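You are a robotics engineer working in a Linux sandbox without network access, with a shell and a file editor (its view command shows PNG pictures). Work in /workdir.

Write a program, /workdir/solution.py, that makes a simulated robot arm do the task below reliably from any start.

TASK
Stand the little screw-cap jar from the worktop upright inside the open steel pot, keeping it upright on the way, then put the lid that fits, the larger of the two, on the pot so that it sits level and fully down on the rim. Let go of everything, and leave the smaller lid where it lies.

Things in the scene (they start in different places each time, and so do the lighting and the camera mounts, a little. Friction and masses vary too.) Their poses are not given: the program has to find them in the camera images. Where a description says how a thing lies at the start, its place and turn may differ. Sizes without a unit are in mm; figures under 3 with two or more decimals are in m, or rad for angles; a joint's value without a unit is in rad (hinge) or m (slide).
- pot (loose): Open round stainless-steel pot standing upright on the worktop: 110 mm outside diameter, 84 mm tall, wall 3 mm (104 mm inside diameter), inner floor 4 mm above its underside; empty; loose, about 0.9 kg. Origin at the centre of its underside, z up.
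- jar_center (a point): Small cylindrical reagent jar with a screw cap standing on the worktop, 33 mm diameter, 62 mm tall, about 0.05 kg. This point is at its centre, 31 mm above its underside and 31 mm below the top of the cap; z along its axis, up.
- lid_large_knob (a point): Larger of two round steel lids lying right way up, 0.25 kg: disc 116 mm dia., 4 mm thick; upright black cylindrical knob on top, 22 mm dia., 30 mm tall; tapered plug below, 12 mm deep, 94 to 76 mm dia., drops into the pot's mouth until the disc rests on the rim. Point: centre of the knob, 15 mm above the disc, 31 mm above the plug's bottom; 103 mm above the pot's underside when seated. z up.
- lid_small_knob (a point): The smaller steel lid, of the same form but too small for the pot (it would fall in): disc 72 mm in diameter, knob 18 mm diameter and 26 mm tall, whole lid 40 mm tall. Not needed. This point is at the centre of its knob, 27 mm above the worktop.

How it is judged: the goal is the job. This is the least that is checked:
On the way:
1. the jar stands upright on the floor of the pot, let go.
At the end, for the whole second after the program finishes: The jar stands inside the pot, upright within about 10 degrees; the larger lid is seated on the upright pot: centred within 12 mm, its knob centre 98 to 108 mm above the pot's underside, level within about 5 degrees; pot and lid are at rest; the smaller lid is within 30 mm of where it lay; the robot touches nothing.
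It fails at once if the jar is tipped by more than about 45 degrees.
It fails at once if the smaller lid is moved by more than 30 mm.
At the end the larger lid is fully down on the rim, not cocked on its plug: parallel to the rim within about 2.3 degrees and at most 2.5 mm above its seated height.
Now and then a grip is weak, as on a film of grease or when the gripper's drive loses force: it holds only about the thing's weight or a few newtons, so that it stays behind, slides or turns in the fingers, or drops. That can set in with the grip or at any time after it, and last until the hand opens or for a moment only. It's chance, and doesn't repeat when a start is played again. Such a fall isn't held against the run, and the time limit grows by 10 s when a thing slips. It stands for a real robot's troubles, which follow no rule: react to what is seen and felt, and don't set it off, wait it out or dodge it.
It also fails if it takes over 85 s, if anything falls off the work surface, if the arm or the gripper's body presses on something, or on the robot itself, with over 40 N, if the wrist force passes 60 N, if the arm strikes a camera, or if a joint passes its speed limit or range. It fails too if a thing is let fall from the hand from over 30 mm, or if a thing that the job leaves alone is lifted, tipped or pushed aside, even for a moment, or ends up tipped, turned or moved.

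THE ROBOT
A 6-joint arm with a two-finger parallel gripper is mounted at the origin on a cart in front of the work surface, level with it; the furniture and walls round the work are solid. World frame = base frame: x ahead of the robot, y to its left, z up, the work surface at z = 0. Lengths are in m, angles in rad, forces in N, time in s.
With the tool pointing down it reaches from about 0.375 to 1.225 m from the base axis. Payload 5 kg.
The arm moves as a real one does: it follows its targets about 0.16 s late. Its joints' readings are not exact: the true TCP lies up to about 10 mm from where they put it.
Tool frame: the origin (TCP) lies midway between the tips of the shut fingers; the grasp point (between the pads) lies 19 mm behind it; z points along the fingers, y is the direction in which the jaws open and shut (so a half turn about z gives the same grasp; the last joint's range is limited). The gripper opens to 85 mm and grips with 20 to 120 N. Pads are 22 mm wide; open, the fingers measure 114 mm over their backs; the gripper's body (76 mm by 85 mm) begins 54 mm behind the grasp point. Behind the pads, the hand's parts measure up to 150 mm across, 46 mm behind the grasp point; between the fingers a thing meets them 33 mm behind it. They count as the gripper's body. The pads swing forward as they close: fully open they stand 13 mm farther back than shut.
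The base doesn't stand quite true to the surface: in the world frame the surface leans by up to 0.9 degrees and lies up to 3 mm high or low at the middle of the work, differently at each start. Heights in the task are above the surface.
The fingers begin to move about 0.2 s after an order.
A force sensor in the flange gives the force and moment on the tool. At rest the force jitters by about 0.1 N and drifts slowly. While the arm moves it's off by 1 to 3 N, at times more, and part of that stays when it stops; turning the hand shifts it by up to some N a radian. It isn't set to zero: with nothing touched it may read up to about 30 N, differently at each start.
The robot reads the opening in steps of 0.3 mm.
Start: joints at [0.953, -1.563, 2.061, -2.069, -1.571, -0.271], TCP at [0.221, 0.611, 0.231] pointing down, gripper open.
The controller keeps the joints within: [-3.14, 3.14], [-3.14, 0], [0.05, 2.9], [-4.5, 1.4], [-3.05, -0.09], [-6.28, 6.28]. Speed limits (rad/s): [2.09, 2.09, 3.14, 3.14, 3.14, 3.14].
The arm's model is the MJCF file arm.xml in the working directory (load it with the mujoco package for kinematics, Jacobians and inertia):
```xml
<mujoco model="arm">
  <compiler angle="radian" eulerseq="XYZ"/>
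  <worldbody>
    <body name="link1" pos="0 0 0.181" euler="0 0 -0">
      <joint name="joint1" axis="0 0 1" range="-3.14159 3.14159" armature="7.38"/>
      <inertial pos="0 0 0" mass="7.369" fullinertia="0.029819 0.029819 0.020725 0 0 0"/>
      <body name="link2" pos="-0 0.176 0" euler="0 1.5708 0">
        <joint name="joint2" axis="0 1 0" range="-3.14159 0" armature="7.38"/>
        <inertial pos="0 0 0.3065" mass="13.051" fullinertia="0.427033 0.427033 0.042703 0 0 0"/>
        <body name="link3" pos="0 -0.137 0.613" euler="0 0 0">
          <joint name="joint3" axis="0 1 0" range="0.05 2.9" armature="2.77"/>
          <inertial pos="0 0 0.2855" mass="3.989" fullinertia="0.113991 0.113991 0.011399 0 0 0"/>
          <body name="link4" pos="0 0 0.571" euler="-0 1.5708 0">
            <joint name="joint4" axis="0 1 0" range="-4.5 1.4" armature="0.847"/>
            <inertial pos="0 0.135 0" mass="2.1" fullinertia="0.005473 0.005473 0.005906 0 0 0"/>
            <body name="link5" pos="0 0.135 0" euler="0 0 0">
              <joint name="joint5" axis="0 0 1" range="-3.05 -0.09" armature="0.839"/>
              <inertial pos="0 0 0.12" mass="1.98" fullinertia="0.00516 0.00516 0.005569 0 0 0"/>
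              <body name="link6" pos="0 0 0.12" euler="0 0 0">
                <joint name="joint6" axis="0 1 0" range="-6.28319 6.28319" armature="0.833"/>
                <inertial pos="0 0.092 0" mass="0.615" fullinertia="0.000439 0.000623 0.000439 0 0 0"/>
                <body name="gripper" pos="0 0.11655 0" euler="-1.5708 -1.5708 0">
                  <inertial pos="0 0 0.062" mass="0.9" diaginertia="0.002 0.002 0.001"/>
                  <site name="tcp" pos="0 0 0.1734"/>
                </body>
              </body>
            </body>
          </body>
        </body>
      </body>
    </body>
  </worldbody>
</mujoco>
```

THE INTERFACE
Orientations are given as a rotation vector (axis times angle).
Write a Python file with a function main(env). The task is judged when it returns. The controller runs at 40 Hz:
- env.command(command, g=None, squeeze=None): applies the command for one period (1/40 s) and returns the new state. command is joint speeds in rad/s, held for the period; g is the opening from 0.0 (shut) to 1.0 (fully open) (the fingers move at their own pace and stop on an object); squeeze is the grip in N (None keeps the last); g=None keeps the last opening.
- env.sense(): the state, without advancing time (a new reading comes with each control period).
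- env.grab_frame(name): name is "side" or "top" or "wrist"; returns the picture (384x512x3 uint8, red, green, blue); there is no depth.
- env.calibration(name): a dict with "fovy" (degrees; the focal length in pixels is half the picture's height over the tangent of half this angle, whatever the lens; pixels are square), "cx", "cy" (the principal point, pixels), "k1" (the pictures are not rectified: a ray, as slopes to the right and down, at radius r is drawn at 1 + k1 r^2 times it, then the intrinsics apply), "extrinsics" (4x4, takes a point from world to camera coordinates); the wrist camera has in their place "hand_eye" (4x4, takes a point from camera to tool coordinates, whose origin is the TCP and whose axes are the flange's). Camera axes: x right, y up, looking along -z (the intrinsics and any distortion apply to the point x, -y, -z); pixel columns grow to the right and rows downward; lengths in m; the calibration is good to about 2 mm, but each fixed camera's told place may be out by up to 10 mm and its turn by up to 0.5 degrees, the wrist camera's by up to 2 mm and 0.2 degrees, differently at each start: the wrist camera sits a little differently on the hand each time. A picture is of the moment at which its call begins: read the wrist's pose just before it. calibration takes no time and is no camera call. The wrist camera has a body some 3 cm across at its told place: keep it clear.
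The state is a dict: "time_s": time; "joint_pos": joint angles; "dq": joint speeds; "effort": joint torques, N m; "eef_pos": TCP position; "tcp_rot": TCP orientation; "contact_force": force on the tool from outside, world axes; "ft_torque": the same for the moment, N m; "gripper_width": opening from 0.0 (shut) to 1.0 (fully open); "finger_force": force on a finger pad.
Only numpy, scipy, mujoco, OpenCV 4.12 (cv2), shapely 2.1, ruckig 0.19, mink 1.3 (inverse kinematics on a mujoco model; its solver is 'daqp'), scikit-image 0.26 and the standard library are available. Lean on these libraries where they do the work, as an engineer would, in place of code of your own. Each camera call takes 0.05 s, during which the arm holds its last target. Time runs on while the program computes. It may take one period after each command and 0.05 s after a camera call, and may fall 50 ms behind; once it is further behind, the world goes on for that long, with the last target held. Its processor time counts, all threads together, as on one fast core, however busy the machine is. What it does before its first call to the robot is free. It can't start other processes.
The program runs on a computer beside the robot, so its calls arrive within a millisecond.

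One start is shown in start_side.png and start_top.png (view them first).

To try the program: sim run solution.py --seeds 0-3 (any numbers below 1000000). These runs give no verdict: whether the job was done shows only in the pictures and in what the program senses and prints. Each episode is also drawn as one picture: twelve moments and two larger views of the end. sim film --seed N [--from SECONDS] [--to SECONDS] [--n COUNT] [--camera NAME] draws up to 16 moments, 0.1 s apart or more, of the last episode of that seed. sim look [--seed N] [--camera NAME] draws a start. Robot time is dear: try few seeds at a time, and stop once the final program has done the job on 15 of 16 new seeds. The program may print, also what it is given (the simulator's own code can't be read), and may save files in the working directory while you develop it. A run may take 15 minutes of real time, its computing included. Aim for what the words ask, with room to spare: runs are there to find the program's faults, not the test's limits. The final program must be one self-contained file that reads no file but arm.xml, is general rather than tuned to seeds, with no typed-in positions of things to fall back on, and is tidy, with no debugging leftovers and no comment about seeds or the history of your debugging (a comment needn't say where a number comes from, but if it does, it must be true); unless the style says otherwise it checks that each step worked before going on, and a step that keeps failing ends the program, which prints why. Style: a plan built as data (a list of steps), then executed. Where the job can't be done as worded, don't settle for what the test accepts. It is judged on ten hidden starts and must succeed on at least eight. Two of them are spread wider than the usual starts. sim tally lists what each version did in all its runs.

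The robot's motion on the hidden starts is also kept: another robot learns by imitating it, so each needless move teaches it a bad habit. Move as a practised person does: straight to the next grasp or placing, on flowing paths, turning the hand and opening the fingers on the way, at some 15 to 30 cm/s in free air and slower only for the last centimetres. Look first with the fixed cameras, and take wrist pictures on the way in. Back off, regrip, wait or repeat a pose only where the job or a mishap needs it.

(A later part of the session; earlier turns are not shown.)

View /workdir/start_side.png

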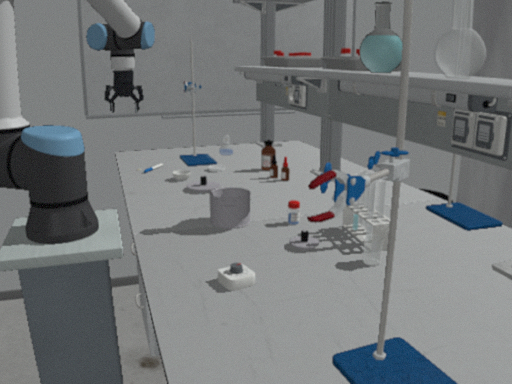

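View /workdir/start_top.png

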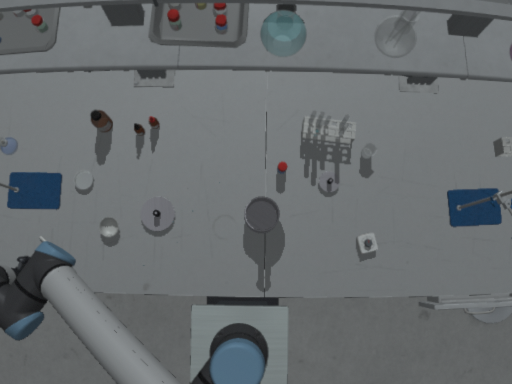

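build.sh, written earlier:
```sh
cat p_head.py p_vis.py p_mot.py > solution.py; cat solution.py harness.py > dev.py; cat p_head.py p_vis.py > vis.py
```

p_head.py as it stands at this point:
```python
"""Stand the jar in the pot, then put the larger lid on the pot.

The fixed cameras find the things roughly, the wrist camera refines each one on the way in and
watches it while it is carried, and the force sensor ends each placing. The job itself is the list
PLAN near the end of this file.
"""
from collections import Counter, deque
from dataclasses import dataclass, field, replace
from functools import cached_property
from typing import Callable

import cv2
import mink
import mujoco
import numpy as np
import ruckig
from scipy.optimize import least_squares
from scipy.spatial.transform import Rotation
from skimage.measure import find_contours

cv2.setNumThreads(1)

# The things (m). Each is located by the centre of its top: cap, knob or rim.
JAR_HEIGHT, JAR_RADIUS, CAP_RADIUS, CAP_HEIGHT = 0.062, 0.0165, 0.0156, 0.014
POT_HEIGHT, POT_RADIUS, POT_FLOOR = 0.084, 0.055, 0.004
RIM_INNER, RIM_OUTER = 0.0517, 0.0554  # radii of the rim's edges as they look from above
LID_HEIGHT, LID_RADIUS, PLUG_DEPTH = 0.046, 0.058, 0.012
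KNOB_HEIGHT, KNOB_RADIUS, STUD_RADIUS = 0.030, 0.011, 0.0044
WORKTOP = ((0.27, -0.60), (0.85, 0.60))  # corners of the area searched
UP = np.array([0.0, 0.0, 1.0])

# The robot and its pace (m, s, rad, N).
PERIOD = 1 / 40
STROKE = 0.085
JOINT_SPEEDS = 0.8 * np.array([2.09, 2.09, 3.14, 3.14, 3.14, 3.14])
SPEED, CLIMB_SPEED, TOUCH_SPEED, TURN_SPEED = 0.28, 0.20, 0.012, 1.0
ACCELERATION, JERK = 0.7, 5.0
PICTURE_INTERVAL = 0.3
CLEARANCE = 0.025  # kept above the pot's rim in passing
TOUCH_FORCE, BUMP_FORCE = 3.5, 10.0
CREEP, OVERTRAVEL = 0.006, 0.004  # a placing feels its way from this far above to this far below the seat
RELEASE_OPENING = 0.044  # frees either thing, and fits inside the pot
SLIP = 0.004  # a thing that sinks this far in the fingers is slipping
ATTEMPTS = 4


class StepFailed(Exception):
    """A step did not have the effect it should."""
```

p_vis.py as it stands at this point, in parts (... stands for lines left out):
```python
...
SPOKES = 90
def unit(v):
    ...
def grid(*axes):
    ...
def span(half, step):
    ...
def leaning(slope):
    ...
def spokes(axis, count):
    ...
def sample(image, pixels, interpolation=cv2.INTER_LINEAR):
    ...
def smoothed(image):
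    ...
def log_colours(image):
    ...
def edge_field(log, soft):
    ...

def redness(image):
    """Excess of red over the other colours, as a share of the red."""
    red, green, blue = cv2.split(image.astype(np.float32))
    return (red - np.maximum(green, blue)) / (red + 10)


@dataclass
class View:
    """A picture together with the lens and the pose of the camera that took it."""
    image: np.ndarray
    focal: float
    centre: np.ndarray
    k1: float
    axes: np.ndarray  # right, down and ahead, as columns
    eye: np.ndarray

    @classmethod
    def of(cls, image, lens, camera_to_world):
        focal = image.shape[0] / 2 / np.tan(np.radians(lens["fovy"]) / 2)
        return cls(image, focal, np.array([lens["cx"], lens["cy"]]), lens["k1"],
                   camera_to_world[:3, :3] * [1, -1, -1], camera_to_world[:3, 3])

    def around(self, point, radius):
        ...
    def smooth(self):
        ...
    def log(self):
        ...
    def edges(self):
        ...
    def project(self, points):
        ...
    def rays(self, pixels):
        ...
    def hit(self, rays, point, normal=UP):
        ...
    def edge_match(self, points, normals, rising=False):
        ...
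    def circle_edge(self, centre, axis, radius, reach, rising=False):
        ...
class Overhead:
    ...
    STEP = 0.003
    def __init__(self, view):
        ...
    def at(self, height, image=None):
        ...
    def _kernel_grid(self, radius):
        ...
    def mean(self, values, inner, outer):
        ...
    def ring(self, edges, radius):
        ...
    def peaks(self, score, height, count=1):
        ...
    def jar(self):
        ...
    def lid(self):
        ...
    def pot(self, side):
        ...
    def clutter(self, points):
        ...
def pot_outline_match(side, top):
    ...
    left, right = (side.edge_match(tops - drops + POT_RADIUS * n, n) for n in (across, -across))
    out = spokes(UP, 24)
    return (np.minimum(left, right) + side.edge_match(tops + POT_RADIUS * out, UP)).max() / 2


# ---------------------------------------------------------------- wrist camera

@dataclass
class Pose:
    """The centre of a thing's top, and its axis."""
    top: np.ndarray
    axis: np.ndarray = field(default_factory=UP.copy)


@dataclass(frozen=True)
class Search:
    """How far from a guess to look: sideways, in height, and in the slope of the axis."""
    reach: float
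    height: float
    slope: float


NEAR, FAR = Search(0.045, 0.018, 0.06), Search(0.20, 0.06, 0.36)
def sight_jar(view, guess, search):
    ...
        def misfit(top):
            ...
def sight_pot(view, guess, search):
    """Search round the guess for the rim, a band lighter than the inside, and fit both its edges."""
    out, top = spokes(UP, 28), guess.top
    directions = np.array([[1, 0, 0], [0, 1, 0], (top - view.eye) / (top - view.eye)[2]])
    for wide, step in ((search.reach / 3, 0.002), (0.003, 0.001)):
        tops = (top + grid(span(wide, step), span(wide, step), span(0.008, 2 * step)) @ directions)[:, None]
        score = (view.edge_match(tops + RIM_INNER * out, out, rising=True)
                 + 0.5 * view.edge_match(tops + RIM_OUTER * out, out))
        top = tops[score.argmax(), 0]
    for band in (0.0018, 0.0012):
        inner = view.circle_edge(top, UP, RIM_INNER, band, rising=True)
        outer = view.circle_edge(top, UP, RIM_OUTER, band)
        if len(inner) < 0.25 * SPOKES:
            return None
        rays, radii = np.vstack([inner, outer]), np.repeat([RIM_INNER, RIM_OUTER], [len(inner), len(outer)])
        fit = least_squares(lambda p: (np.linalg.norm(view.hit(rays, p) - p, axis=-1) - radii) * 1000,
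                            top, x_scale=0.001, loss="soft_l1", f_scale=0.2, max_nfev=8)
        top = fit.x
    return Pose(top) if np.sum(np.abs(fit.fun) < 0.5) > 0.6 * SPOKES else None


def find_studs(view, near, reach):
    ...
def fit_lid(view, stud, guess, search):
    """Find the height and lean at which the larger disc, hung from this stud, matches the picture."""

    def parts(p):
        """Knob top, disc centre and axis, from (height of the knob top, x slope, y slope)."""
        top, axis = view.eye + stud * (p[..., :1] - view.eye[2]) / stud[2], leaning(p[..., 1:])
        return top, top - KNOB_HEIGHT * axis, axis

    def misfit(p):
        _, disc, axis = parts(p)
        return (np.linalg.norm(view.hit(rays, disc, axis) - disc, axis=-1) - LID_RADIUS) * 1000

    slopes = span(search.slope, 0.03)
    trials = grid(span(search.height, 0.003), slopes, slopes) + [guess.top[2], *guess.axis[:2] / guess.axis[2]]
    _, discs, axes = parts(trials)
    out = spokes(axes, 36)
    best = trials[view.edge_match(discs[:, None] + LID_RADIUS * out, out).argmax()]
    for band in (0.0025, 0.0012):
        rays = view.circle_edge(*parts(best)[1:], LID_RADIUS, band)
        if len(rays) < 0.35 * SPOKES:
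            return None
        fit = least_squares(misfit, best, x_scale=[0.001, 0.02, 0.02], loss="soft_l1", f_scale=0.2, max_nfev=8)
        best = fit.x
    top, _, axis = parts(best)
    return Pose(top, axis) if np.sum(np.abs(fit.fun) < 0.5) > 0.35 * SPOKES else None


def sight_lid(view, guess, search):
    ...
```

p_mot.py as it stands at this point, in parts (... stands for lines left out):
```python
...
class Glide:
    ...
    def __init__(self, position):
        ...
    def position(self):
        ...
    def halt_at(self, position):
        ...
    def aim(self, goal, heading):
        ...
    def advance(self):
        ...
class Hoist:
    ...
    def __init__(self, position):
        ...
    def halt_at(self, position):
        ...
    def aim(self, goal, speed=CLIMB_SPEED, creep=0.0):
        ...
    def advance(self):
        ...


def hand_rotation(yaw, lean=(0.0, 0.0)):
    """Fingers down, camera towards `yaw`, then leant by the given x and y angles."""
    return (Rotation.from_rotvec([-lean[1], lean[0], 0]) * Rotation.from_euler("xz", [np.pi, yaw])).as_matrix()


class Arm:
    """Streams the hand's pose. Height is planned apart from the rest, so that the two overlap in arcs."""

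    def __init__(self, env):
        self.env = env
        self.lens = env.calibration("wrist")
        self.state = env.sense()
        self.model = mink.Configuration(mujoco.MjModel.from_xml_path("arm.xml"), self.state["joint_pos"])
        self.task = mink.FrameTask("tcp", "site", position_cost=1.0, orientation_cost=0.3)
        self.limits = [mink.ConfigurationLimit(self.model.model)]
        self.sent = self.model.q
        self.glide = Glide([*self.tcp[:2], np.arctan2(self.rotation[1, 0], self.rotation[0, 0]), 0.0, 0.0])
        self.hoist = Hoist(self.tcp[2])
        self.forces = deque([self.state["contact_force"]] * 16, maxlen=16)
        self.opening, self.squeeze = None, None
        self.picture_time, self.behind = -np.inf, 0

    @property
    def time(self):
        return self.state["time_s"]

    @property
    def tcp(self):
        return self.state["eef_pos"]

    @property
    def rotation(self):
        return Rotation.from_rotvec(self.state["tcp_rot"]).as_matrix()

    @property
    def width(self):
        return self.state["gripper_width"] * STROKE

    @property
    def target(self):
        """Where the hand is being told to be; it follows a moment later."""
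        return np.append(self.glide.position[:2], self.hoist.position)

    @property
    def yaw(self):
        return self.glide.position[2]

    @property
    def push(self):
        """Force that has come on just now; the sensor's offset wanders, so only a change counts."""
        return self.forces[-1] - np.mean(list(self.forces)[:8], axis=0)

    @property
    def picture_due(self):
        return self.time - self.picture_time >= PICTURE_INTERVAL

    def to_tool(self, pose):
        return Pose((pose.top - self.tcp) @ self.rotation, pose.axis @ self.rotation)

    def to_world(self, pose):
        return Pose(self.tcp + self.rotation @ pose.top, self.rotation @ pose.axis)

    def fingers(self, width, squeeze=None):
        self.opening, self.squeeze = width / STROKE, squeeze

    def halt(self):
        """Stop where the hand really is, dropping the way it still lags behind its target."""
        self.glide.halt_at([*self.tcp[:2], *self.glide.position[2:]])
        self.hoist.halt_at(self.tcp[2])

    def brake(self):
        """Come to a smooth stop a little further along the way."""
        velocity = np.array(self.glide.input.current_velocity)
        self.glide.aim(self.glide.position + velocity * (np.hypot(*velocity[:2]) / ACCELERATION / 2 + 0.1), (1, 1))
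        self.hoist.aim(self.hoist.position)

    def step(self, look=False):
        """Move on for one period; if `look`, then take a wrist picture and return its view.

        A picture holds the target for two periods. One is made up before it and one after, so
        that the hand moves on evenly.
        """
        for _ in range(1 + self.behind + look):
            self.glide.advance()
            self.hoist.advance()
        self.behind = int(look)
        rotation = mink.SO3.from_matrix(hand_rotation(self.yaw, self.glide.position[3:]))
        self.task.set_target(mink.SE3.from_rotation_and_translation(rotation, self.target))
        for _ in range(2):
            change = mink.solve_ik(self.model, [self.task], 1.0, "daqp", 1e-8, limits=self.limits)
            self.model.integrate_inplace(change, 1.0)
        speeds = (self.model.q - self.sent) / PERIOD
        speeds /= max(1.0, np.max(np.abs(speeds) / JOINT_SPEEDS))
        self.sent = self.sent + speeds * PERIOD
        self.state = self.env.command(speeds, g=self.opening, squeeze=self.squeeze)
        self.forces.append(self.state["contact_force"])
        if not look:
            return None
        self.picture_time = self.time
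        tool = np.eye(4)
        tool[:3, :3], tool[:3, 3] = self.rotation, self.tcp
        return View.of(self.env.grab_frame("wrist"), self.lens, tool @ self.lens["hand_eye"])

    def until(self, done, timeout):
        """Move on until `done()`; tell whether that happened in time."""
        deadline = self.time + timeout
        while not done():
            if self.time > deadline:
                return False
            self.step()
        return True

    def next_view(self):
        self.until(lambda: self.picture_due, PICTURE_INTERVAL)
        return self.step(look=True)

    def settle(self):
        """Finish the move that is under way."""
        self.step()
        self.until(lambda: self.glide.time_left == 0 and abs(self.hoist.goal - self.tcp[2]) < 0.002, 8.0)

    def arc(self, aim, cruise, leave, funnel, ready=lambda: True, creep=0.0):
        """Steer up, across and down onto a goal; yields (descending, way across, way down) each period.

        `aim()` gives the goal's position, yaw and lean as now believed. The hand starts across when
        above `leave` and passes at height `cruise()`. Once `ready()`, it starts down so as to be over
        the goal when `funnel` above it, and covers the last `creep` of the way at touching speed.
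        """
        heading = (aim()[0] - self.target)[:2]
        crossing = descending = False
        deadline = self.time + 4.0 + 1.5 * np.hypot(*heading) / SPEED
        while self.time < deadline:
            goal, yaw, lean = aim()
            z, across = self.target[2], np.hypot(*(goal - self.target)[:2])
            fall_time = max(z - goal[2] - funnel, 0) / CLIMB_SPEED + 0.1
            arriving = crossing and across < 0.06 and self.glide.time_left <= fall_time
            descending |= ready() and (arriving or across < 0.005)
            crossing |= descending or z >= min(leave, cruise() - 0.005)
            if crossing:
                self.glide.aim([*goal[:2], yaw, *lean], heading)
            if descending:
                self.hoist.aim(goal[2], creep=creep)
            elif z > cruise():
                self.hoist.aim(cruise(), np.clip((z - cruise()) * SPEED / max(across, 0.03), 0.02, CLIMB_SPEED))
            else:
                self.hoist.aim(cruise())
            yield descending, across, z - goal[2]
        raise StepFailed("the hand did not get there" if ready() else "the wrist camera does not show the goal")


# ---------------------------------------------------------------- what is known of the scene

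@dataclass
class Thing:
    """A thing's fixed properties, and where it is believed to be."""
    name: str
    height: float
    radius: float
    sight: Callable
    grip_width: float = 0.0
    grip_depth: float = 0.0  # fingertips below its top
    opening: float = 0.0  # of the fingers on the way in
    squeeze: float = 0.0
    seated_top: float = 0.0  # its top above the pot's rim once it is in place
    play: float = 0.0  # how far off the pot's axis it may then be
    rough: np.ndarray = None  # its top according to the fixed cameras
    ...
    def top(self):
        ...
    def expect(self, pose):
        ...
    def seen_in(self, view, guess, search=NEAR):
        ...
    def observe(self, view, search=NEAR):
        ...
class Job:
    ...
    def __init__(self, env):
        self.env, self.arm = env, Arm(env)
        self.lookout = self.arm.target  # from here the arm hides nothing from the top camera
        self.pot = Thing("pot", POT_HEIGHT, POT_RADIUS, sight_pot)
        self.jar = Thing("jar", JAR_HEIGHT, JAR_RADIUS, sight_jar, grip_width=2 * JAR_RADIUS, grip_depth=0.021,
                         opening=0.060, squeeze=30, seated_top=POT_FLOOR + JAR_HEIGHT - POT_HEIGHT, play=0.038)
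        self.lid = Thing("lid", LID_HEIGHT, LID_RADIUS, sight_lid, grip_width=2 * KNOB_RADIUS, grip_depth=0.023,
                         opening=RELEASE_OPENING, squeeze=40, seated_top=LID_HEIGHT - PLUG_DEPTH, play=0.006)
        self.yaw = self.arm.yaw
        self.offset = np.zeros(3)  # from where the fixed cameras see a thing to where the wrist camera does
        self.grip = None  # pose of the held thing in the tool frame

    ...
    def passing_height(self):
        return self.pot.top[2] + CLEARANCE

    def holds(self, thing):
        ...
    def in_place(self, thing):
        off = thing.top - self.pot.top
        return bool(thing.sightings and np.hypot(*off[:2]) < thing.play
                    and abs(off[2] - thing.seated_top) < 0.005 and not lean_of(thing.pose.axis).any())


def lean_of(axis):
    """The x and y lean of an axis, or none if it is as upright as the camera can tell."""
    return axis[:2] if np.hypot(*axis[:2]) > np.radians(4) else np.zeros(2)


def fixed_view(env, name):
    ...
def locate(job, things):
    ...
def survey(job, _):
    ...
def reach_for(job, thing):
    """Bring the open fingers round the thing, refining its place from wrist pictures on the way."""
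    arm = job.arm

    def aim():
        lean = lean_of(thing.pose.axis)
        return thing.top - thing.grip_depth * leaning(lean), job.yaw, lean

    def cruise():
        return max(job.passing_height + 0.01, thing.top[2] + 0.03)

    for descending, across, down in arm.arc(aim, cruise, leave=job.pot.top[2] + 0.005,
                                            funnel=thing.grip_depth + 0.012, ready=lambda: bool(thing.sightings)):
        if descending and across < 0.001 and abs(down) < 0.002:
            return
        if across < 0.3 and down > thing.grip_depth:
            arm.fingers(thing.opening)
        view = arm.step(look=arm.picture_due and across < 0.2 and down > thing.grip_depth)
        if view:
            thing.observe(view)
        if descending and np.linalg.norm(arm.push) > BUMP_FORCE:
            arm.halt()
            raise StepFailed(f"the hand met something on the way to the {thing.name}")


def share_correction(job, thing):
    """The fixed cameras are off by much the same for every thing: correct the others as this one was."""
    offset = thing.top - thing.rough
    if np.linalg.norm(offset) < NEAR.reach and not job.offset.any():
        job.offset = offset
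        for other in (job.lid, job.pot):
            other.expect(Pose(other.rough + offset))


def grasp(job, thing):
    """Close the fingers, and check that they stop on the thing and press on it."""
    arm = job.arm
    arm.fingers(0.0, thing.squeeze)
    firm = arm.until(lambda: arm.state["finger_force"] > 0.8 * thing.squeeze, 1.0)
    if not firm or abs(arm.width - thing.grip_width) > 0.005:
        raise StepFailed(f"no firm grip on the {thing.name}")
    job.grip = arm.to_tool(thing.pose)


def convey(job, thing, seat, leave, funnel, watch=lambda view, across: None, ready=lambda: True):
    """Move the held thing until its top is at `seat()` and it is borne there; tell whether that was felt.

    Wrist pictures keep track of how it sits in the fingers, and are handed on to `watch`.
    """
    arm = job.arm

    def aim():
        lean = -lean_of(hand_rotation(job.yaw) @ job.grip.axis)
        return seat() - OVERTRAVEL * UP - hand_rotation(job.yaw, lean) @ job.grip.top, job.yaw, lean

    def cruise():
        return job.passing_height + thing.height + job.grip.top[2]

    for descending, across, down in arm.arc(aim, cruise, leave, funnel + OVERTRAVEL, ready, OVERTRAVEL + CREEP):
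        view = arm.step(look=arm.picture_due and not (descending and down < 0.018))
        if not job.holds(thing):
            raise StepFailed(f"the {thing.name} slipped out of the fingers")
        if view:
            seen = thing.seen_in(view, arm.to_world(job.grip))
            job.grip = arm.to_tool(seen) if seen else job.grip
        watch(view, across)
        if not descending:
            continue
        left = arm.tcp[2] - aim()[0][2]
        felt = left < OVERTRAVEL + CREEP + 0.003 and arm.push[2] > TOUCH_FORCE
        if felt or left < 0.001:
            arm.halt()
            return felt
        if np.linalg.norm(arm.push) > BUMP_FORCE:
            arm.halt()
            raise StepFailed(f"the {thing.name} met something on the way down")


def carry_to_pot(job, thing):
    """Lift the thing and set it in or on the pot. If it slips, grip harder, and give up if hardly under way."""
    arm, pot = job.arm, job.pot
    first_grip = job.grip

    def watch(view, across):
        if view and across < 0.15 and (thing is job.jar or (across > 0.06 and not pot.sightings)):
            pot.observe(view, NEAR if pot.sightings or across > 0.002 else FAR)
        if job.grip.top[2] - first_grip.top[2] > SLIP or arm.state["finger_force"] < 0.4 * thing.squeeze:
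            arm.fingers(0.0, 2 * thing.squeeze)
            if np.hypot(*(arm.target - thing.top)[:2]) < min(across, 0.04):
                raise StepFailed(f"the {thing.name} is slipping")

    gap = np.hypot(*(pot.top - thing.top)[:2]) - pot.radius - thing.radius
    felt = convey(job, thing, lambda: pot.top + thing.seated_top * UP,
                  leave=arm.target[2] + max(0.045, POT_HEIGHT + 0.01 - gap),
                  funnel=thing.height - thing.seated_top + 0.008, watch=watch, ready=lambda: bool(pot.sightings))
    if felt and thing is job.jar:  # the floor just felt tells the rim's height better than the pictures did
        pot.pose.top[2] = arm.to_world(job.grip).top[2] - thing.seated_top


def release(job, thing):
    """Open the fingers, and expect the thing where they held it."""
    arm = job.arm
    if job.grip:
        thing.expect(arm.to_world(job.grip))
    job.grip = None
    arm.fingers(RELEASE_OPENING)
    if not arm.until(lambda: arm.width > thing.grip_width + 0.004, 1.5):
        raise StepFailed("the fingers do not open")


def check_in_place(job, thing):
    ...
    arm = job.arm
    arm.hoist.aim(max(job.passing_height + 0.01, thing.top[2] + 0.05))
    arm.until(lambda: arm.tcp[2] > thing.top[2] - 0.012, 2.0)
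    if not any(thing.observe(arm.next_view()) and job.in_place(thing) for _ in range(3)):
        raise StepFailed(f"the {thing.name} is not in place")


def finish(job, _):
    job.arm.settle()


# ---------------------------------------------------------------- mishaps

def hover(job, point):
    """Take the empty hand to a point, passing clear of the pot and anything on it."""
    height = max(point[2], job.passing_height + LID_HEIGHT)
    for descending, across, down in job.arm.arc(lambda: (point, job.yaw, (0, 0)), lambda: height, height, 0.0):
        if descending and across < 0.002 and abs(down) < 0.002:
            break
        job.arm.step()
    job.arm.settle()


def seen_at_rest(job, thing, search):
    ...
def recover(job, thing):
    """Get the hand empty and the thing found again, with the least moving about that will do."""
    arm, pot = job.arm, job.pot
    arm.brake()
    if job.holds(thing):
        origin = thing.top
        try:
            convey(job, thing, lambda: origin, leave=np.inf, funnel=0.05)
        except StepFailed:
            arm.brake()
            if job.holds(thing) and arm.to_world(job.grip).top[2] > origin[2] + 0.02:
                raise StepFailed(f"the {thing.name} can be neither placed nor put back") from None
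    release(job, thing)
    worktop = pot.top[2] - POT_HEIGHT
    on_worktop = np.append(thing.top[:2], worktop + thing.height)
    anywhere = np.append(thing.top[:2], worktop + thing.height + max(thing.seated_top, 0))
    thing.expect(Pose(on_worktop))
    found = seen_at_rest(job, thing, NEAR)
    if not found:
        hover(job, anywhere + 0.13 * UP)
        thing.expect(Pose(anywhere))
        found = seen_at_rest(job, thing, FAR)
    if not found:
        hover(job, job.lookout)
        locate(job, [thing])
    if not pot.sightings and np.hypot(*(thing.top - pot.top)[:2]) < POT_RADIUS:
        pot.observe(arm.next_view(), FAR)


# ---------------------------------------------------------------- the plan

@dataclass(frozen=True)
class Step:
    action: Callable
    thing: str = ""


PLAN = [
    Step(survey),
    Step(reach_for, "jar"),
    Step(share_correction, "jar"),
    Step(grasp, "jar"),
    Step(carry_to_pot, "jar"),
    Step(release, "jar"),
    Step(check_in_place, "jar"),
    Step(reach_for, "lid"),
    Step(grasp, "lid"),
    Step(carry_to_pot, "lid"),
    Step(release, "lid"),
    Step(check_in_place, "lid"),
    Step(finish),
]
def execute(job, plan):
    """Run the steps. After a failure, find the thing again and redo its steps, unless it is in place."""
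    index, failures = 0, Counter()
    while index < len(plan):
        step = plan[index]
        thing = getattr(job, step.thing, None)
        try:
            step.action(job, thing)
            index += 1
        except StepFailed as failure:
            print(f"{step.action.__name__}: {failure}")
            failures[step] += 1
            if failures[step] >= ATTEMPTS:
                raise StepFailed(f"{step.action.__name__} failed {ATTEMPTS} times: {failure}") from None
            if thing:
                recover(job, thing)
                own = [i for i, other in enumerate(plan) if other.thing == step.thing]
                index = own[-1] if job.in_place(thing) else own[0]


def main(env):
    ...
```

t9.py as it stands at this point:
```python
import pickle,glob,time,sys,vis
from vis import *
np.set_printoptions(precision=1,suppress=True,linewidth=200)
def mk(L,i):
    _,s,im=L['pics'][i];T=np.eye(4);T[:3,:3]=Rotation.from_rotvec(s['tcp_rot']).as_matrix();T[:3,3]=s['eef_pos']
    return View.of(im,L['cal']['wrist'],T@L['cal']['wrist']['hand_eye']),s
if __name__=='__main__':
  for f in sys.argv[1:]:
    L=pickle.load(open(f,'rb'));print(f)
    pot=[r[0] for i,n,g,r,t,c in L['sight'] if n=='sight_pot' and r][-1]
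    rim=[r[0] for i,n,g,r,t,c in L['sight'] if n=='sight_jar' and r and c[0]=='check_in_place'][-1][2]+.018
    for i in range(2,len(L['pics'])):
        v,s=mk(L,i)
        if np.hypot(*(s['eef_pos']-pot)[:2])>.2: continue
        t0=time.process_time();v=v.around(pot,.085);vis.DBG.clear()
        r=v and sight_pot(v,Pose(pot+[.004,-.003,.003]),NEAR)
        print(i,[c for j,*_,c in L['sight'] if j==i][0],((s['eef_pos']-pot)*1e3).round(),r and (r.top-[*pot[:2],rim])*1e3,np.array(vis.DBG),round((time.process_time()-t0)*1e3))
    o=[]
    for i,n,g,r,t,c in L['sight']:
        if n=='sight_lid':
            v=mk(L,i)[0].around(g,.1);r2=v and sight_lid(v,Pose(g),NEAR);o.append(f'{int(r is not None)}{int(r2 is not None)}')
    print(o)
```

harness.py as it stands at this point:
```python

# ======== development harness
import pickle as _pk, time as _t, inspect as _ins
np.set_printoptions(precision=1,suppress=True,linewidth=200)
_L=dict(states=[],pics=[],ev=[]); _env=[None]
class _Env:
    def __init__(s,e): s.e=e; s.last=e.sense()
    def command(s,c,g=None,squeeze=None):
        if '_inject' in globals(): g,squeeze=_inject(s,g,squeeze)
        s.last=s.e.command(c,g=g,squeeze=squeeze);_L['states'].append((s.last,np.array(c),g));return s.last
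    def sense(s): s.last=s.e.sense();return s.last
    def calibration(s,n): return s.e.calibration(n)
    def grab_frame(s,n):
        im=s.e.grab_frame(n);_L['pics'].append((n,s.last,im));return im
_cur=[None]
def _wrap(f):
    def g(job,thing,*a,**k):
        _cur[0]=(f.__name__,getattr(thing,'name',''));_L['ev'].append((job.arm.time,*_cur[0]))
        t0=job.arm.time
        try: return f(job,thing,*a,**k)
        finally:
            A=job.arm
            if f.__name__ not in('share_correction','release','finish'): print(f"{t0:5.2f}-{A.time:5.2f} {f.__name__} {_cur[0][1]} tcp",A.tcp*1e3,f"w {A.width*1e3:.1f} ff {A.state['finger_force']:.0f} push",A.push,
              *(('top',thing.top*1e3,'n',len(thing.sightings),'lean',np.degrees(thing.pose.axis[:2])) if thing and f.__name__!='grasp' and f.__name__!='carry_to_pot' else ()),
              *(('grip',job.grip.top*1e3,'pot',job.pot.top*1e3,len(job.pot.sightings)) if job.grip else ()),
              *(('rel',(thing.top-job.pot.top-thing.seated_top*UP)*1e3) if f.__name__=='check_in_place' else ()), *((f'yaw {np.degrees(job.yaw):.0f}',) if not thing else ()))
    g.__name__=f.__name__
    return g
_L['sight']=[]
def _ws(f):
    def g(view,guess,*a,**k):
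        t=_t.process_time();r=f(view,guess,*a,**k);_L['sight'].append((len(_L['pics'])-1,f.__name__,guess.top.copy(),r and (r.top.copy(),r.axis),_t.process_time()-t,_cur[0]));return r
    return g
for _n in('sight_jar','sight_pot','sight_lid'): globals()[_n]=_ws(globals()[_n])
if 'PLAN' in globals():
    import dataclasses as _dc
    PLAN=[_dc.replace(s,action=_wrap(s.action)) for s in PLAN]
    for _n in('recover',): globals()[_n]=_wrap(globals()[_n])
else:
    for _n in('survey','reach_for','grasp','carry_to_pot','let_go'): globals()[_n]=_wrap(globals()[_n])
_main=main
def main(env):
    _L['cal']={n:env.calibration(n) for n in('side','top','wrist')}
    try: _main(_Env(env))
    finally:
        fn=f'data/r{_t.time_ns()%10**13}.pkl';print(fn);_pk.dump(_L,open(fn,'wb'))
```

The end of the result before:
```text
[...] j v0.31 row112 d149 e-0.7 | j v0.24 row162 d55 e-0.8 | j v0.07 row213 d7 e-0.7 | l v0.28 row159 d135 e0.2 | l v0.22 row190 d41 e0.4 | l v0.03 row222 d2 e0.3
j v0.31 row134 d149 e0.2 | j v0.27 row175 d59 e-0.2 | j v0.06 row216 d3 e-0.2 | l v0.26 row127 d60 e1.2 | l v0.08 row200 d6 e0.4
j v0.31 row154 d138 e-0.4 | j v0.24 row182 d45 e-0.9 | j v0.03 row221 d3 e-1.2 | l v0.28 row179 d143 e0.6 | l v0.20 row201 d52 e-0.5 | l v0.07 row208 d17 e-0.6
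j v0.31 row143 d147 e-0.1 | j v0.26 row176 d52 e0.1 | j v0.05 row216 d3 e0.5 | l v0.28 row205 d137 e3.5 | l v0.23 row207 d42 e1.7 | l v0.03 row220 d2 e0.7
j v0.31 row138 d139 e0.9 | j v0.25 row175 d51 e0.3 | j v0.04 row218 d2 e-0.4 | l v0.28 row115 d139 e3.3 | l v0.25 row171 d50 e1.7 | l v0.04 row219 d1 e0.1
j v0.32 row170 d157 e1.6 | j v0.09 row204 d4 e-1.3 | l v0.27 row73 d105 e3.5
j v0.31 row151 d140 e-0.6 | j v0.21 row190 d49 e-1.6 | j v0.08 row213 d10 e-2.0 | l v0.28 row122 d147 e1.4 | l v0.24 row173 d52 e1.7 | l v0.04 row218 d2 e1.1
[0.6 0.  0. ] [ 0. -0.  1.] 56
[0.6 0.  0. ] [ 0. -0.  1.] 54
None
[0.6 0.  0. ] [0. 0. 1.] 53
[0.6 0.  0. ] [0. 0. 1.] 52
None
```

```bash
cd /workdir; export OMP_NUM_THREADS=1 OPENBLAS_NUM_THREADS=1; python3 - <<'E'
def sub(s,a,b):
    assert a in s,a
    return s.replace(a,b)
s=open('p_head.py').read()
s=sub(s,"JAR_HEIGHT, JAR_RADIUS, CAP_RADIUS, CAP_HEIGHT = 0.062, 0.0165, 0.0156, 0.014","JAR_HEIGHT, JAR_RADIUS = 0.062, 0.0165\nCAP_HEIGHT, CAP_RADIUS = 0.014, 0.0157  # of the red cap as it looks from above")
s=sub(s,"KNOB_HEIGHT, KNOB_RADIUS, STUD_RADIUS = 0.030, 0.011, 0.0044","KNOB_HEIGHT, KNOB_RADIUS = 0.030, 0.011\nSTUD_HEIGHT, STUD_RADIUS = 0.0318, 0.0044  # the steel stud on the knob; height above the disc")
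open('p_head.py','w').write(s)
s=open('p_vis.py').read()
s=sub(s,'''        """Knob top, disc centre and axis, from (height of the knob top, x slope, y slope)."""
        top, axis = view.eye + stud * (p[..., :1] - view.eye[2]) / stud[2], leaning(p[..., 1:])
        return top, top - KNOB_HEIGHT * axis, axis
''','''        """The disc's centre and axis, from (height of the stud, x slope, y slope)."""
        axis = leaning(p[..., 1:])
        return view.eye + stud * (p[..., :1] - view.eye[2]) / stud[2] - STUD_HEIGHT * axis, axis
''')
s=sub(s,"_, disc, axis = parts(p)","disc, axis = parts(p)");s=sub(s,"_, discs, axes =","discs, axes =");s=sub(s,"*parts(best)[1:]","*parts(best)")
s=sub(s,'''    top, _, axis = parts(best)
    return Pose(top, axis) if np.sum(np.abs(fit.fun) < 0.5) > 0.35 * SPOKES else None''','''    disc, axis = parts(best)
    return Pose(disc + KNOB_HEIGHT * axis, axis) if np.sum(np.abs(fit.fun) < 0.7) > 0.3 * SPOKES else None''')
s=sub(s,"len(rays) < 0.35 * SPOKES","len(rays) < 0.3 * SPOKES")
s=sub(s,'''    return Pose(top) if np.sum(np.abs(fit.fun) < 0.5) > 0.6 * SPOKES else None
''','''    bearings = unit(view.hit(rays[np.abs(fit.fun) < 0.5], top) - top)
    if len(bearings) < 0.6 * SPOKES or np.linalg.norm(bearings.mean(0)) > 0.62:  # a short arc gives no depth
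        return None
    return Pose(top) if abs(top[2] - guess.top[2]) < 0.6 * search.height else None
''')
s=sub(s,'''    for wide, step in ((search.reach / 3, 0.002), (0.003, 0.001)):
        tops = (top + grid(span(wide, step), span(wide, step), span(0.008, 2 * step)) @ directions)[:, None]''','''    for wide, deep, step in ((search.reach / 3, 0.008, 0.002), (0.003, 0.006, 0.001)):
        tops = (top + grid(span(wide, step), span(wide, step), span(deep, 2 * step)) @ directions)[:, None]''')
open('p_vis.py','w').write(s)

s=open('p_mot.py').read()
s=sub(s,'''    @property
    def picture_due(self):
        return self.time - self.picture_time >= PICTURE_INTERVAL
''','''    def picture_due(self, interval=PICTURE_INTERVAL):
        return self.time - self.picture_time >= interval
''')
s=sub(s,"self.until(lambda: self.picture_due, ","self.until(self.picture_due, ")
s=sub(s,'''class Arm:
''','''@dataclass
class Progress:
    """How far an arc has got."""
    descending: bool
    across: float  # level distance left
    down: float  # height above the goal
    picture_due: bool


class Arm:
''')
s=sub(s,"yields (descending, way across, way down) each period.","yields the progress before each period.")
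s=sub(s,"            yield descending, across, z - goal[2]\n","            hurry = across < 0.06 and not ready()\n            yield Progress(descending, across, z - goal[2], self.picture_due(PICTURE_INTERVAL / (2 if hurry else 1)))\n")
s=sub(s,"        return self.pot.top[2] + CLEARANCE","        return self.offset[2] + POT_HEIGHT + CLEARANCE")
a=s.index("    for descending, across, down in arm.arc(aim, cruise, leave=job.pot");b=s.index("def share_correction")
s=s[:a]+'''    for now in arm.arc(aim, cruise, leave=job.pot.top[2] + 0.005, funnel=thing.grip_depth + 0.012,
                       ready=lambda: bool(thing.sightings)):
        if now.descending and now.across < 0.001 and abs(now.down) < 0.002:
            return
        if now.across < 0.3 and now.down > thing.grip_depth:
            arm.fingers(thing.opening)
        view = arm.step(look=now.picture_due and now.across < 0.16 and now.down > 0.008)
        if view:
            thing.observe(view)
        if now.descending and np.linalg.norm(arm.push) > BUMP_FORCE:
            arm.halt()
            raise StepFailed(f"the hand met something on the way to the {thing.name}")


'''+s[b:]
s=sub(s,'''    """Close the fingers, and check that they stop on the thing and press on it."""''','''    """Close the fingers, check that they stop on the thing and press on it, and note how it sits."""''')
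s=sub(s,"    job.grip = arm.to_tool(thing.pose)\n","    thing.expect(thing.seen_in(arm.step(look=True), thing.pose) or thing.pose)\n    job.grip = arm.to_tool(thing.pose)\n")
s=sub(s,'''    for descending, across, down in arm.arc(aim, cruise, leave, funnel + OVERTRAVEL, ready, OVERTRAVEL + CREEP):
        view = arm.step(look=arm.picture_due and not (descending and down < 0.018))''','''    for now in arm.arc(aim, cruise, leave, funnel + OVERTRAVEL, ready, OVERTRAVEL + CREEP):
        view = arm.step(look=now.picture_due and not (now.descending and now.down < 0.018))''')
s=sub(s,"        watch(view, across)\n        if not descending:","        watch(view, now.across)\n        if not now.descending:")
s=sub(s,'''    first_grip = job.grip

    def watch(view, across):
        if view and across < 0.15 and (thing is job.jar or (across > 0.06 and not pot.sightings)):
            pot.observe(view, NEAR if pot.sightings or across > 0.002 else FAR)
''','''    first_grip, misses = job.grip, 0

    def watch(view, across):
        nonlocal misses
        if view and across < 0.12 and (thing is job.jar or (across > 0.06 and not pot.sightings)):
            pot.observe(view, NEAR if pot.sightings or misses < 3 else FAR)
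            misses += across < 0.002
''')
s=sub(s,'''    for descending, across, down in job.arm.arc(lambda: (point, job.yaw, (0, 0)), lambda: height, height, 0.0):
        if descending and across < 0.002 and abs(down) < 0.002:''','''    for now in job.arm.arc(lambda: (point, job.yaw, (0, 0)), lambda: height, leave=height, funnel=0.0):
        if now.descending and now.across < 0.002 and abs(now.down) < 0.002:''')
s=sub(s,'''        return bool(thing.sightings and np.hypot(*off[:2]) < thing.play
                    and abs(off[2] - thing.seated_top) < 0.005 and not lean_of(thing.pose.axis).any())''','''        return bool(thing.sightings and np.hypot(*off[:2]) < thing.play
                    and abs(off[2] - thing.seated_top) < 0.005 and np.hypot(*thing.pose.axis[:2]) < np.radians(4))''')
s=sub(s,"or none if it is as upright as the camera can tell.","or none if it is too slight for the hand to follow.");s=sub(s,"> np.radians(4) else np.zeros(2)","> np.radians(6) else np.zeros(2)")
open('p_mot.py','w').write(s)
s=open('t9.py').read().replace("vis.DBG.clear()","").replace(",np.array(vis.DBG)","").replace("if np.hypot(*(s['eef_pos']-pot)[:2])>.2: continue","if np.hypot(*(s['eef_pos']-pot)[:2])>.14 or [c for j,*_,c in L['sight'] if j==i][0]!=('carry_to_pot','jar'): continue").replace("+.018","+.016")
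open('t9.py','w').write(s)
E
sh build.sh; python3 t9.py data/r8[2-6]*.pkl | sed "s/('carry_to_pot', 'jar')//"
```

```text
data/r8237428107809.pkl
9  [  19. -134.   66.] [-0.5  2.8 -4.5] 33
10  [  5. -41.  66.] [ 0.4  0.6 -1.6] 36
11  [-4. -4. 65.] [ 0.9 -0.   2.7] 29
12  [-1.  0. 43.] [0.8 0.2 1.1] 24
['01', '11', '11', '11', '11', '11', '11', '11', '11']
data/r8237493269464.pkl
9  [69. 51. 67.] [ 0.2  1.4 -2. ] 31
10  [13.  8. 66.] [0.8 0.1 2.3] 30
11  [ 3.  0. 66.] [ 0.9 -0.2  2. ] 31
12  [ 0. -1. 27.] [ 0.7  0.3 -0. ] 34
['11', '11', '11', '11', '11', '11', '11', '11', '11', '11', '11']
data/r8257735361675.pkl
20  [20. 97. 71.] None 34
21  [ 8. 29. 71.] [0.5 1.1 7.1] 31
22  [ 1.  3. 54.] [ 0.6  0.  -1. ] 30
23  [-1.  0. -6.] [ 0.5 -0.5 -0.5] 32
['11', '00', '11', '11', '01', '11', '11', '11', '11', '11', '11']
data/r8261872712591.pkl
9  [ 45. -58.  61.] None 32
10  [ 2. -4. 61.] [0.3 0.6 0.7] 32
11  [-2.  1. 41.] [ 0.3 -0.2 -0.4] 35
['00', '10', '11', '01', '01', '01', '01', '01', '01', '01', '01', '11']
data/r8538713342561.pkl
10  [ 7. 51. 63.] [-0.2 -1.9 -2.4] 29
11  [-0.  3. 57.] [ 0.2 -0.5  4.4] 29
12  [-1.  0. -4.] [-0.   0.   2.9] 31
['11', '11', '11', '11', '11', '11', '11', '01', '11', '11', '11']
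data/r8547327077952.pkl
10  [74. 14. 62.] None 25
11  [11.  5. 61.] [ 0.  -0.   4.1] 30
12  [ 6.  4. 61.] [ 0.2 -0.2  4.3] 31
13  [ 1.  1. 12.] [-0.1 -0.   2.1] 31
['00', '11', '11', '11', '11', '11', '11', '11', '11', '11', '11', '11']
data/r8551474959741.pkl
12  [ 20. -86.  61.] [-0.7 -0.7  0.6] 28
13  [ -3. -16.  63.] [-0.2 -0.7  1.8] 23
14  [-4. -3. 58.] [-0.6 -0.9  9. ] 20
15  [-2. -1.  1.] [-0.   0.   0.7] 22
['00', '00', '11', '11', '11', '11', '11', '11', '11', '11', '11']
data/r8568769306368.pkl
9  [50. 44. 62.] None 22
10  [ 6.  7. 61.] [ 0.  -0.2  4.2] 20
11  [ 1.  3. 60.] [-0.  -0.6  4.2] 19
12  [-1.  0.  7.] [-0.3 -0.2  1.5] 24
['00', '11', '11', '11', '11', '11', '11', '11', '11', '11', '11', '11', '11', '11', '11', '11', '11']
data/r8608848914532.pkl
10  [48. 39. 64.] [0.2 0.9 2.1] 20
11  [ 5.  2. 63.] [ 0.2 -0.1  2.5] 16
12  [ 2. -1. 63.] [-0.1 -0.1  3.6] 19
13  [-0. -1. 23.] [ 0.  -0.   2.2] 20
['00', '11', '11', '11', '11', '01', '01', '11', '01', '11', '11', '11']
data/r8629355260361.pkl
9  [ 84. -98.  65.] None 22
10  [ 22. -30.  66.] [-1.  -0.6  0.7] 24
11  [-1. -2. 56.] [-0.2 -0.4  3.9] 22
12  [-2. -1. -2.] [-0.1 -0.3 -0.7] 27
['00', '11', '11', '11', '11', '11', '11', '11', '11', '11', '11', '11']
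data/r8629598349570.pkl
10  [22. 64. 61.] [-0.9 -0.8  0.8] 33
11  [-2. -6. 48.] [-0.4 -3.1 -5. ] 24
12  [ -4. -12.  -2.] [-0.2  1.  -4.6] 26
['00', '11', '01', '11', '11', '11', '11', '11', '11']
data/r8656553259634.pkl
14  [ 52. -66.  64.] None 25
15  [ 7. -8. 62.] [-0.5 -0.3  2.8] 25
16  [-1.  1. 27.] [-0.1  0.1 -0.7] 26
['00', '11', '11', '11', '11', '11', '11', '11', '11', '11', '11', '11']
```

```bash
cd /workdir; python3 - <<'E'
def sub(s,a,b):
    assert a in s,a
    return s.replace(a,b)
s=open('p_head.py').read()
s=sub(s,"0.006, 0.004  #","0.006, 0.006  #")
open('p_head.py','w').write(s)
s=open('p_mot.py').read()
s=sub(s,"and it is borne there; tell whether that was felt.","and it is borne there.")
s=sub(s,'''        felt = left < OVERTRAVEL + CREEP + 0.003 and arm.push[2] > TOUCH_FORCE
        if felt or left < 0.001:
            arm.halt()
            return felt
''','''        felt = left < OVERTRAVEL + CREEP + 0.003 and arm.push[2] > TOUCH_FORCE
        if felt or left < 0.001:  # in a weak grip the fingers slide down the thing and feel nothing
            arm.halt()
            return
''')
a=s.index("    felt = convey(");b=s.index("def release")
s=s[:a]+'''    convey(job, thing, lambda: pot.top + thing.seated_top * UP,
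           leave=arm.target[2] + max(0.045, POT_HEIGHT + 0.01 - gap),
           funnel=thing.height - thing.seated_top + 0.008, watch=watch, ready=lambda: bool(pot.sightings))


'''+s[b:]
s=sub(s,'''def finish(job, _):''','''def gauge_rim(job, thing):
    """The thing standing in the pot tells the rim's height better than the pictures of the rim did."""
    job.pot.top[2] = thing.top[2] - thing.seated_top


def finish(job, _):''')
s=sub(s,'''    Step(check_in_place, "jar"),
''','''    Step(check_in_place, "jar"),
    Step(gauge_rim, "jar"),
''')
s=sub(s,"index = own[-1] if job.in_place(thing) else own[0]","index = plan.index(Step(check_in_place, step.thing)) if job.in_place(thing) else own[0]")
s=sub(s,'''                own = [i for i, other in enumerate(plan) if other.thing == step.thing]
                index = plan.index(Step(check_in_place, step.thing)) if job.in_place(thing) else own[0]''','''                index = plan.index(Step(check_in_place if job.in_place(thing) else reach_for, step.thing))''')
s=sub(s,"    play: float = 0.0  # how far off the pot's axis it may then be\n","    play: tuple = (0.0, 0.0)  # how far it may then seem to be off the pot's axis, and off that height\n")
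s=sub(s,"play=0.038)","\n                         play=(0.038, 0.012))").replace("POT_HEIGHT, \n","POT_HEIGHT,\n");s=sub(s,"play=0.006)","\n                         play=(0.006, 0.004))").replace("PLUG_DEPTH, \n","PLUG_DEPTH,\n")
s=sub(s,'''        off = thing.top - self.pot.top
        return bool(thing.sightings and np.hypot(*off[:2]) < thing.play
                    and abs(off[2] - thing.seated_top) < 0.005 and np.hypot(*thing.pose.axis[:2]) < np.radians(4))''','''        off = thing.top - self.pot.top - thing.seated_top * UP
        return bool(thing.sightings and np.hypot(*off[:2]) < thing.play[0] and abs(off[2]) < thing.play[1]
                    and np.hypot(*thing.pose.axis[:2]) < np.radians(4))''')
open('p_mot.py','w').write(s)
s=open('harness.py').read().replace("'share_correction',","'share_correction','gauge_rim',")
s=s.replace("    PLAN=[_dc.replace(s,action=_wrap(s.action)) for s in PLAN]\n","    for _n in {s.action.__name__ for s in PLAN}: globals()[_n]=_wrap(globals()[_n])\n    PLAN=[_dc.replace(s,action=globals()[s.action.__name__]) for s in PLAN]\n")
open('harness.py','w').write(s)
E
sh build.sh
cat > injA.py <<'E'

# jar let slip low down, then lid set down 22 mm off centre
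_n={'jar':0,'lid':0}
def _inject(s,g,sq):
    if _cur[0]==('carry_to_pot','jar') and _n['jar']==0 and s.last['eef_pos'][2]>0.052: _n['jar']=s.last['time_s']
    if _n['jar'] and s.last['time_s']<_n['jar']+0.01: _J[0].arm.hoist.velocity=0
    return g,sq
_J=[None];_c=convey
def convey(job,thing,seat,*a,**k):
    _J[0]=job
    if thing.name=='lid' and not _n['lid']:
        _n['lid']=1
        return _c(job,thing,lambda:seat()+[0.012,0.016,0.009],*a,**k)
    return _c(job,thing,seat,*a,**k)
E
cat > injB.py <<'E'

# first jar grasp fails, wrist search is blinded once -> top camera route; lid released early near the worktop
_k=[0];_s=seen_at_rest
def seen_at_rest(job,thing,search):
    _k[0]+=1
    return _k[0] not in(1,2,3) and _s(job,thing,search)
_done=set()
def _inject(s,g,sq):
    if _cur[0] and _cur[0][0]=='grasp' and _cur[0] not in _done: return .5,sq
    if _cur[0] and _cur[0][0]=='recover': _done.add(('grasp',_cur[0][1]))
    return g,sq
E
cat dev.py injA.py > devA.py; cat dev.py injB.py > devB.py; sim run devA.py --seeds 12-13 | cut -c1-190; sim run devB.py --seeds 14 | cut -c1-190
```

```text
seed 12: ran (20.29 s, 0.44 s of it while the program computed)
  peaks (forces smoothed over 0.04 s; joint_speed as a share of its limit): {'wrist_N': 18.67, 'joint_speed': 0.29}
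  printed:
     0.00- 0.00 survey  tcp [220.9 611.3 231.3] w 85.1 ff 0 push [ 0. -0.  0.] yaw -5
     0.00- 3.88 reach_for jar tcp [ 625.2 -123.2   65.5] w 60.1 ff 0 push [ 0.3  0.9 -2.6] top [ 625.  -122.4   69.3] n 3 lean [0. 0.]
     3.88- 4.33 grasp jar tcp [ 625.2 -122.5   48.5] w 31.7 ff 30 push [-0.3  0.3  4.6] grip [  0.7   0.  -22.3] pot [487.  114.6  91.3] 0
     4.33- 7.67 carry_to_pot jar tcp [485.8 116.6  48.3] w 31.7 ff 31 push [-2.   0.2 14. ] grip [  0.8   0.1 -22.8] pot [486.6 116.5  89.3] 3
     7.92- 8.22 check_in_place jar tcp [485.5 116.6  64.8] w 44.0 ff 0 push [-0.4  1.5 -3.1] top [485.9 116.5  69.5] n 1 lean [0. 0.] rel [-0.7  0.1 -1.7]
     8.22- 9.70 reach_for lid tcp [435.8 301.9  41.7] w 44.0 ff 0 push [ 0.4 -0.7 -2. ] top [435.5 302.8  50.9] n 3 lean [-1.3  0.6]
     9.70-10.10 grasp lid tcp [435.7 302.8  28.3] w 20.3 ff 39 push [-2.1 -0.1  8.3] grip [ -2.2  -0.  -19.7] pot [486.6 116.5  87.5] 3
    10.10-12.28 carry_to_pot lid tcp [500.  132.4 114. ] w 20.3 ff 40 push [-1.4 -0.6  6.6] grip [ -1.6   0.1 -20.7] pot [486.6 116.5  87.5] 3
    12.53-13.50 check_in_place lid tcp [500.1 132.3 184.6] w 44.0 ff 0 push [-0.3 -0.1 -0.9] top [491.5 122.2 131.9] n 2 lean [-6.3 -6.3] rel [ 4.9  5.8 10.4]
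    check_in_place: the lid is not in place
    13.50-15.12 recover lid tcp [491.5 122.2 213.6] w 44.0 ff 0 push [ 0.2  0.  -0.4] top [490.6 121.8 130.3] n 1 lean [-7.6 -8.4]
    15.12-15.84 reach_for lid tcp [493.2 124.5 122.8] w 44.0 ff 0 push [-1.1 -0.8 -1.3] top [490.6 121.8 130.5] n 2 lean [-7.6 -8.3]
    15.84-16.24 grasp lid tcp [493.7 125.  108.2] w 20.3 ff 41 push [-2.2 -1.4  6.6] grip [ -2.4   0.1 -19.1] pot [486.6 116.5  87.5] 3
    16.24-18.04 carry_to_pot lid tcp [489.6 116.2 104.3] w 20.3 ff 40 push [-1.   0.8  4.4] grip [ -3.    0.  -17.8] pot [486.6 116.5  87.5] 3
    18.29-18.54 check_in_place lid tcp [489.3 116.2 113.8] w 44.0 ff 0 push [-0.2 -0.5 -2.5] top [486.8 116.6 122.4] n 1 lean [-0.6  0.1] rel [0.2 0.1 0.8]
    Done: the jar stands in the pot and the lid is on.
    data/r9021203796522.pkl
seed 13: ran (21.37 s, 0.47 s of it while the program computed)
  peaks (forces smoothed over 0.04 s; joint_speed as a share of its limit): {'wrist_N': 16.5, 'joint_speed': 0.3}
  printed:
     0.00- 0.00 survey  tcp [220.9 611.3 231.3] w 85.1 ff 0 push [ 0. -0. -0.] yaw -8
     0.00- 4.28 reach_for jar tcp [ 583.5 -173.4   62.9] w 60.1 ff 0 push [-0.3 -0.3 -1.4] top [ 583.3 -173.4   67.1] n 3 lean [0. 0.]
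     4.28- 4.72 grasp jar tcp [ 583.6 -173.5   46.4] w 31.7 ff 30 push [-1.   1.   5.3] grip [  0.    1.1 -20.4] pot [532.3  45.6  89.1] 0
     4.72- 7.92 carry_to_pot jar tcp [532.3  49.   51.1] w 31.7 ff 31 push [-2.4  0.4 12.6] grip [  0.2   1.2 -20.7] pot [532.3  47.9  90.4] 3
     8.18- 8.45 check_in_place jar tcp [532.1  49.   64. ] w 44.0 ff 0 push [ 0.7  0.7 -2.8] top [532.1  47.5  71.2] n 1 lean [0. 0.] rel [-0.2 -0.3 -1.1]
     8.45-10.45 reach_for lid tcp [554.  320.8  44.1] w 44.0 ff 0 push [-0.2 -0.  -1.7] top [553.7 321.8  52.5] n 4 lean [-0.6 -0.1]
    10.45-10.85 grasp lid tcp [554.  321.9  29.9] w 20.6 ff 39 push [-1.7  0.4  6.8] grip [ -0.7   1.2 -22.9] pot [532.3  47.9  89.2] 3
    10.85-13.32 carry_to_pot lid tcp [544.7  65.  112.3] w 20.6 ff 40 push [-0.6 -1.3  4.5] grip [ -0.4   1.2 -23.4] pot [532.3  47.9  89.2] 3
    13.57-14.53 check_in_place lid tcp [544.8  65.  185.6] w 44.0 ff 0 push [ 0.5  0.8 -1.3] top [541.3  53.2 142.8] n 1 lean [ 1.8 -4. ] rel [ 9.   5.3 19.6]
    check_in_place: the lid is not in place
    14.53-16.12 recover lid tcp [541.3  53.1 215.2] w 44.0 ff 0 push [ 0.   0.2 -0.6] top [539.   52.3 137.2] n 1 lean [-3.5 -5.1]
    16.12-16.88 reach_for lid tcp [539.7  55.3 119.8] w 44.0 ff 0 push [-0.8 -1.2 -2.1] top [535.7  53.2 128.2] n 3 lean [-7.3 -8.1]
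    16.88-17.27 grasp lid tcp [538.8  56.4 105.9] w 20.3 ff 41 push [-3.5  2.9  8.5] grip [ -1.    1.2 -20.9] pot [532.3  47.9  89.2] 3
    17.27-19.10 carry_to_pot lid tcp [533.3  49.1 102.2] w 20.3 ff 40 push [-0.2  0.1  4.2] grip [ -0.9   1.3 -20.9] pot [532.3  47.9  89.2] 3
    19.35-19.62 check_in_place lid tcp [533.1  49.1 115. ] w 44.0 ff 0 push [ 0.1  0.4 -2.1] top [532.2  48.  123.1] n 1 lean [-0. -0.] rel [-0.1  0.1 -0.2]
    Done: the jar stands in the pot and the lid is on.
    data/r9030606754989.pkl
seed 12 drawn, picture: /workdir/pics/film_32_12.png
seed 13 drawn, picture: /workdir/pics/film_32_13.png
2 run
seed 14: ran (19.59 s, 0.29 s of it while the program computed)
  peaks (forces smoothed over 0.04 s; joint_speed as a share of its limit): {'wrist_N': 2.0, 'joint_speed': 0.25}
  printed:
     0.00- 0.00 survey  tcp [221.  611.4 231.4] w 85.1 ff 0 push [0. 0. 0.] yaw 2
     0.00- 3.89 reach_for jar tcp [681.8  21.9  62.8] w 60.1 ff 0 push [-1.   0.9 -1.1] top [682.3  21.7  70. ] n 3 lean [0. 0.]
     3.89- 4.92 grasp jar tcp [682.3  21.7  49. ] w 42.4 ff 0 push [-0.   0.2  0. ]
    grasp: no firm grip on the jar
     4.92- 9.52 recover jar tcp [223.5 608.1 231.3] w 44.0 ff 0 push [-0.   0.1 -0.2] top [682.3  21.7  70. ] n 0 lean [0. 0.]
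     9.52-13.07 reach_for jar tcp [681.9  21.9  64.4] w 60.1 ff 0 push [-0.8  1.3 -3. ] top [682.2  21.7  70.5] n 3 lean [0. 0.]
    13.07-14.09 grasp jar tcp [682.1  21.7  49.5] w 42.4 ff 0 push [0.1 0.2 0.3]
    grasp: no firm grip on the jar
    14.09-15.24 recover jar tcp [682.3  21.7 198.8] w 44.0 ff 0 push [ 0.1  0.5 -0.7] top [683.1  21.   73. ] n 1 lean [0. 0.]
    15.24-16.19 reach_for jar tcp [682.7  21.3  64.9] w 60.1 ff 0 push [ 0.8 -0.4 -1.3] top [682.6  21.4  71. ] n 3 lean [0. 0.]
    16.19-17.22 grasp jar tcp [682.6  21.4  50. ] w 42.4 ff 0 push [-0.1  0.3  0.5]
    grasp: no firm grip on the jar
    17.22-17.24 recover jar tcp [682.5  21.4  49.9] w 42.4 ff 0 push [ 0.3 -0.1 -0. ] top [682.1  21.9  69. ] n 1 lean [0. 0.]
    17.24-17.24 reach_for jar tcp [682.5  21.4  49.9] w 42.4 ff 0 push [ 0.3 -0.1 -0. ] top [682.1  21.9  69. ] n 1 lean [0. 0.]
    17.24-18.27 grasp jar tcp [682.  22.  48.] w 42.4 ff 0 push [ 0.2  0.  -0.1]
    grasp: no firm grip on the jar
    Stopped: grasp failed 4 times: no firm grip on the jar
    data/r9072729228218.pkl
seed 14 drawn, picture: /workdir/pics/film_33_14.png
1 run
```

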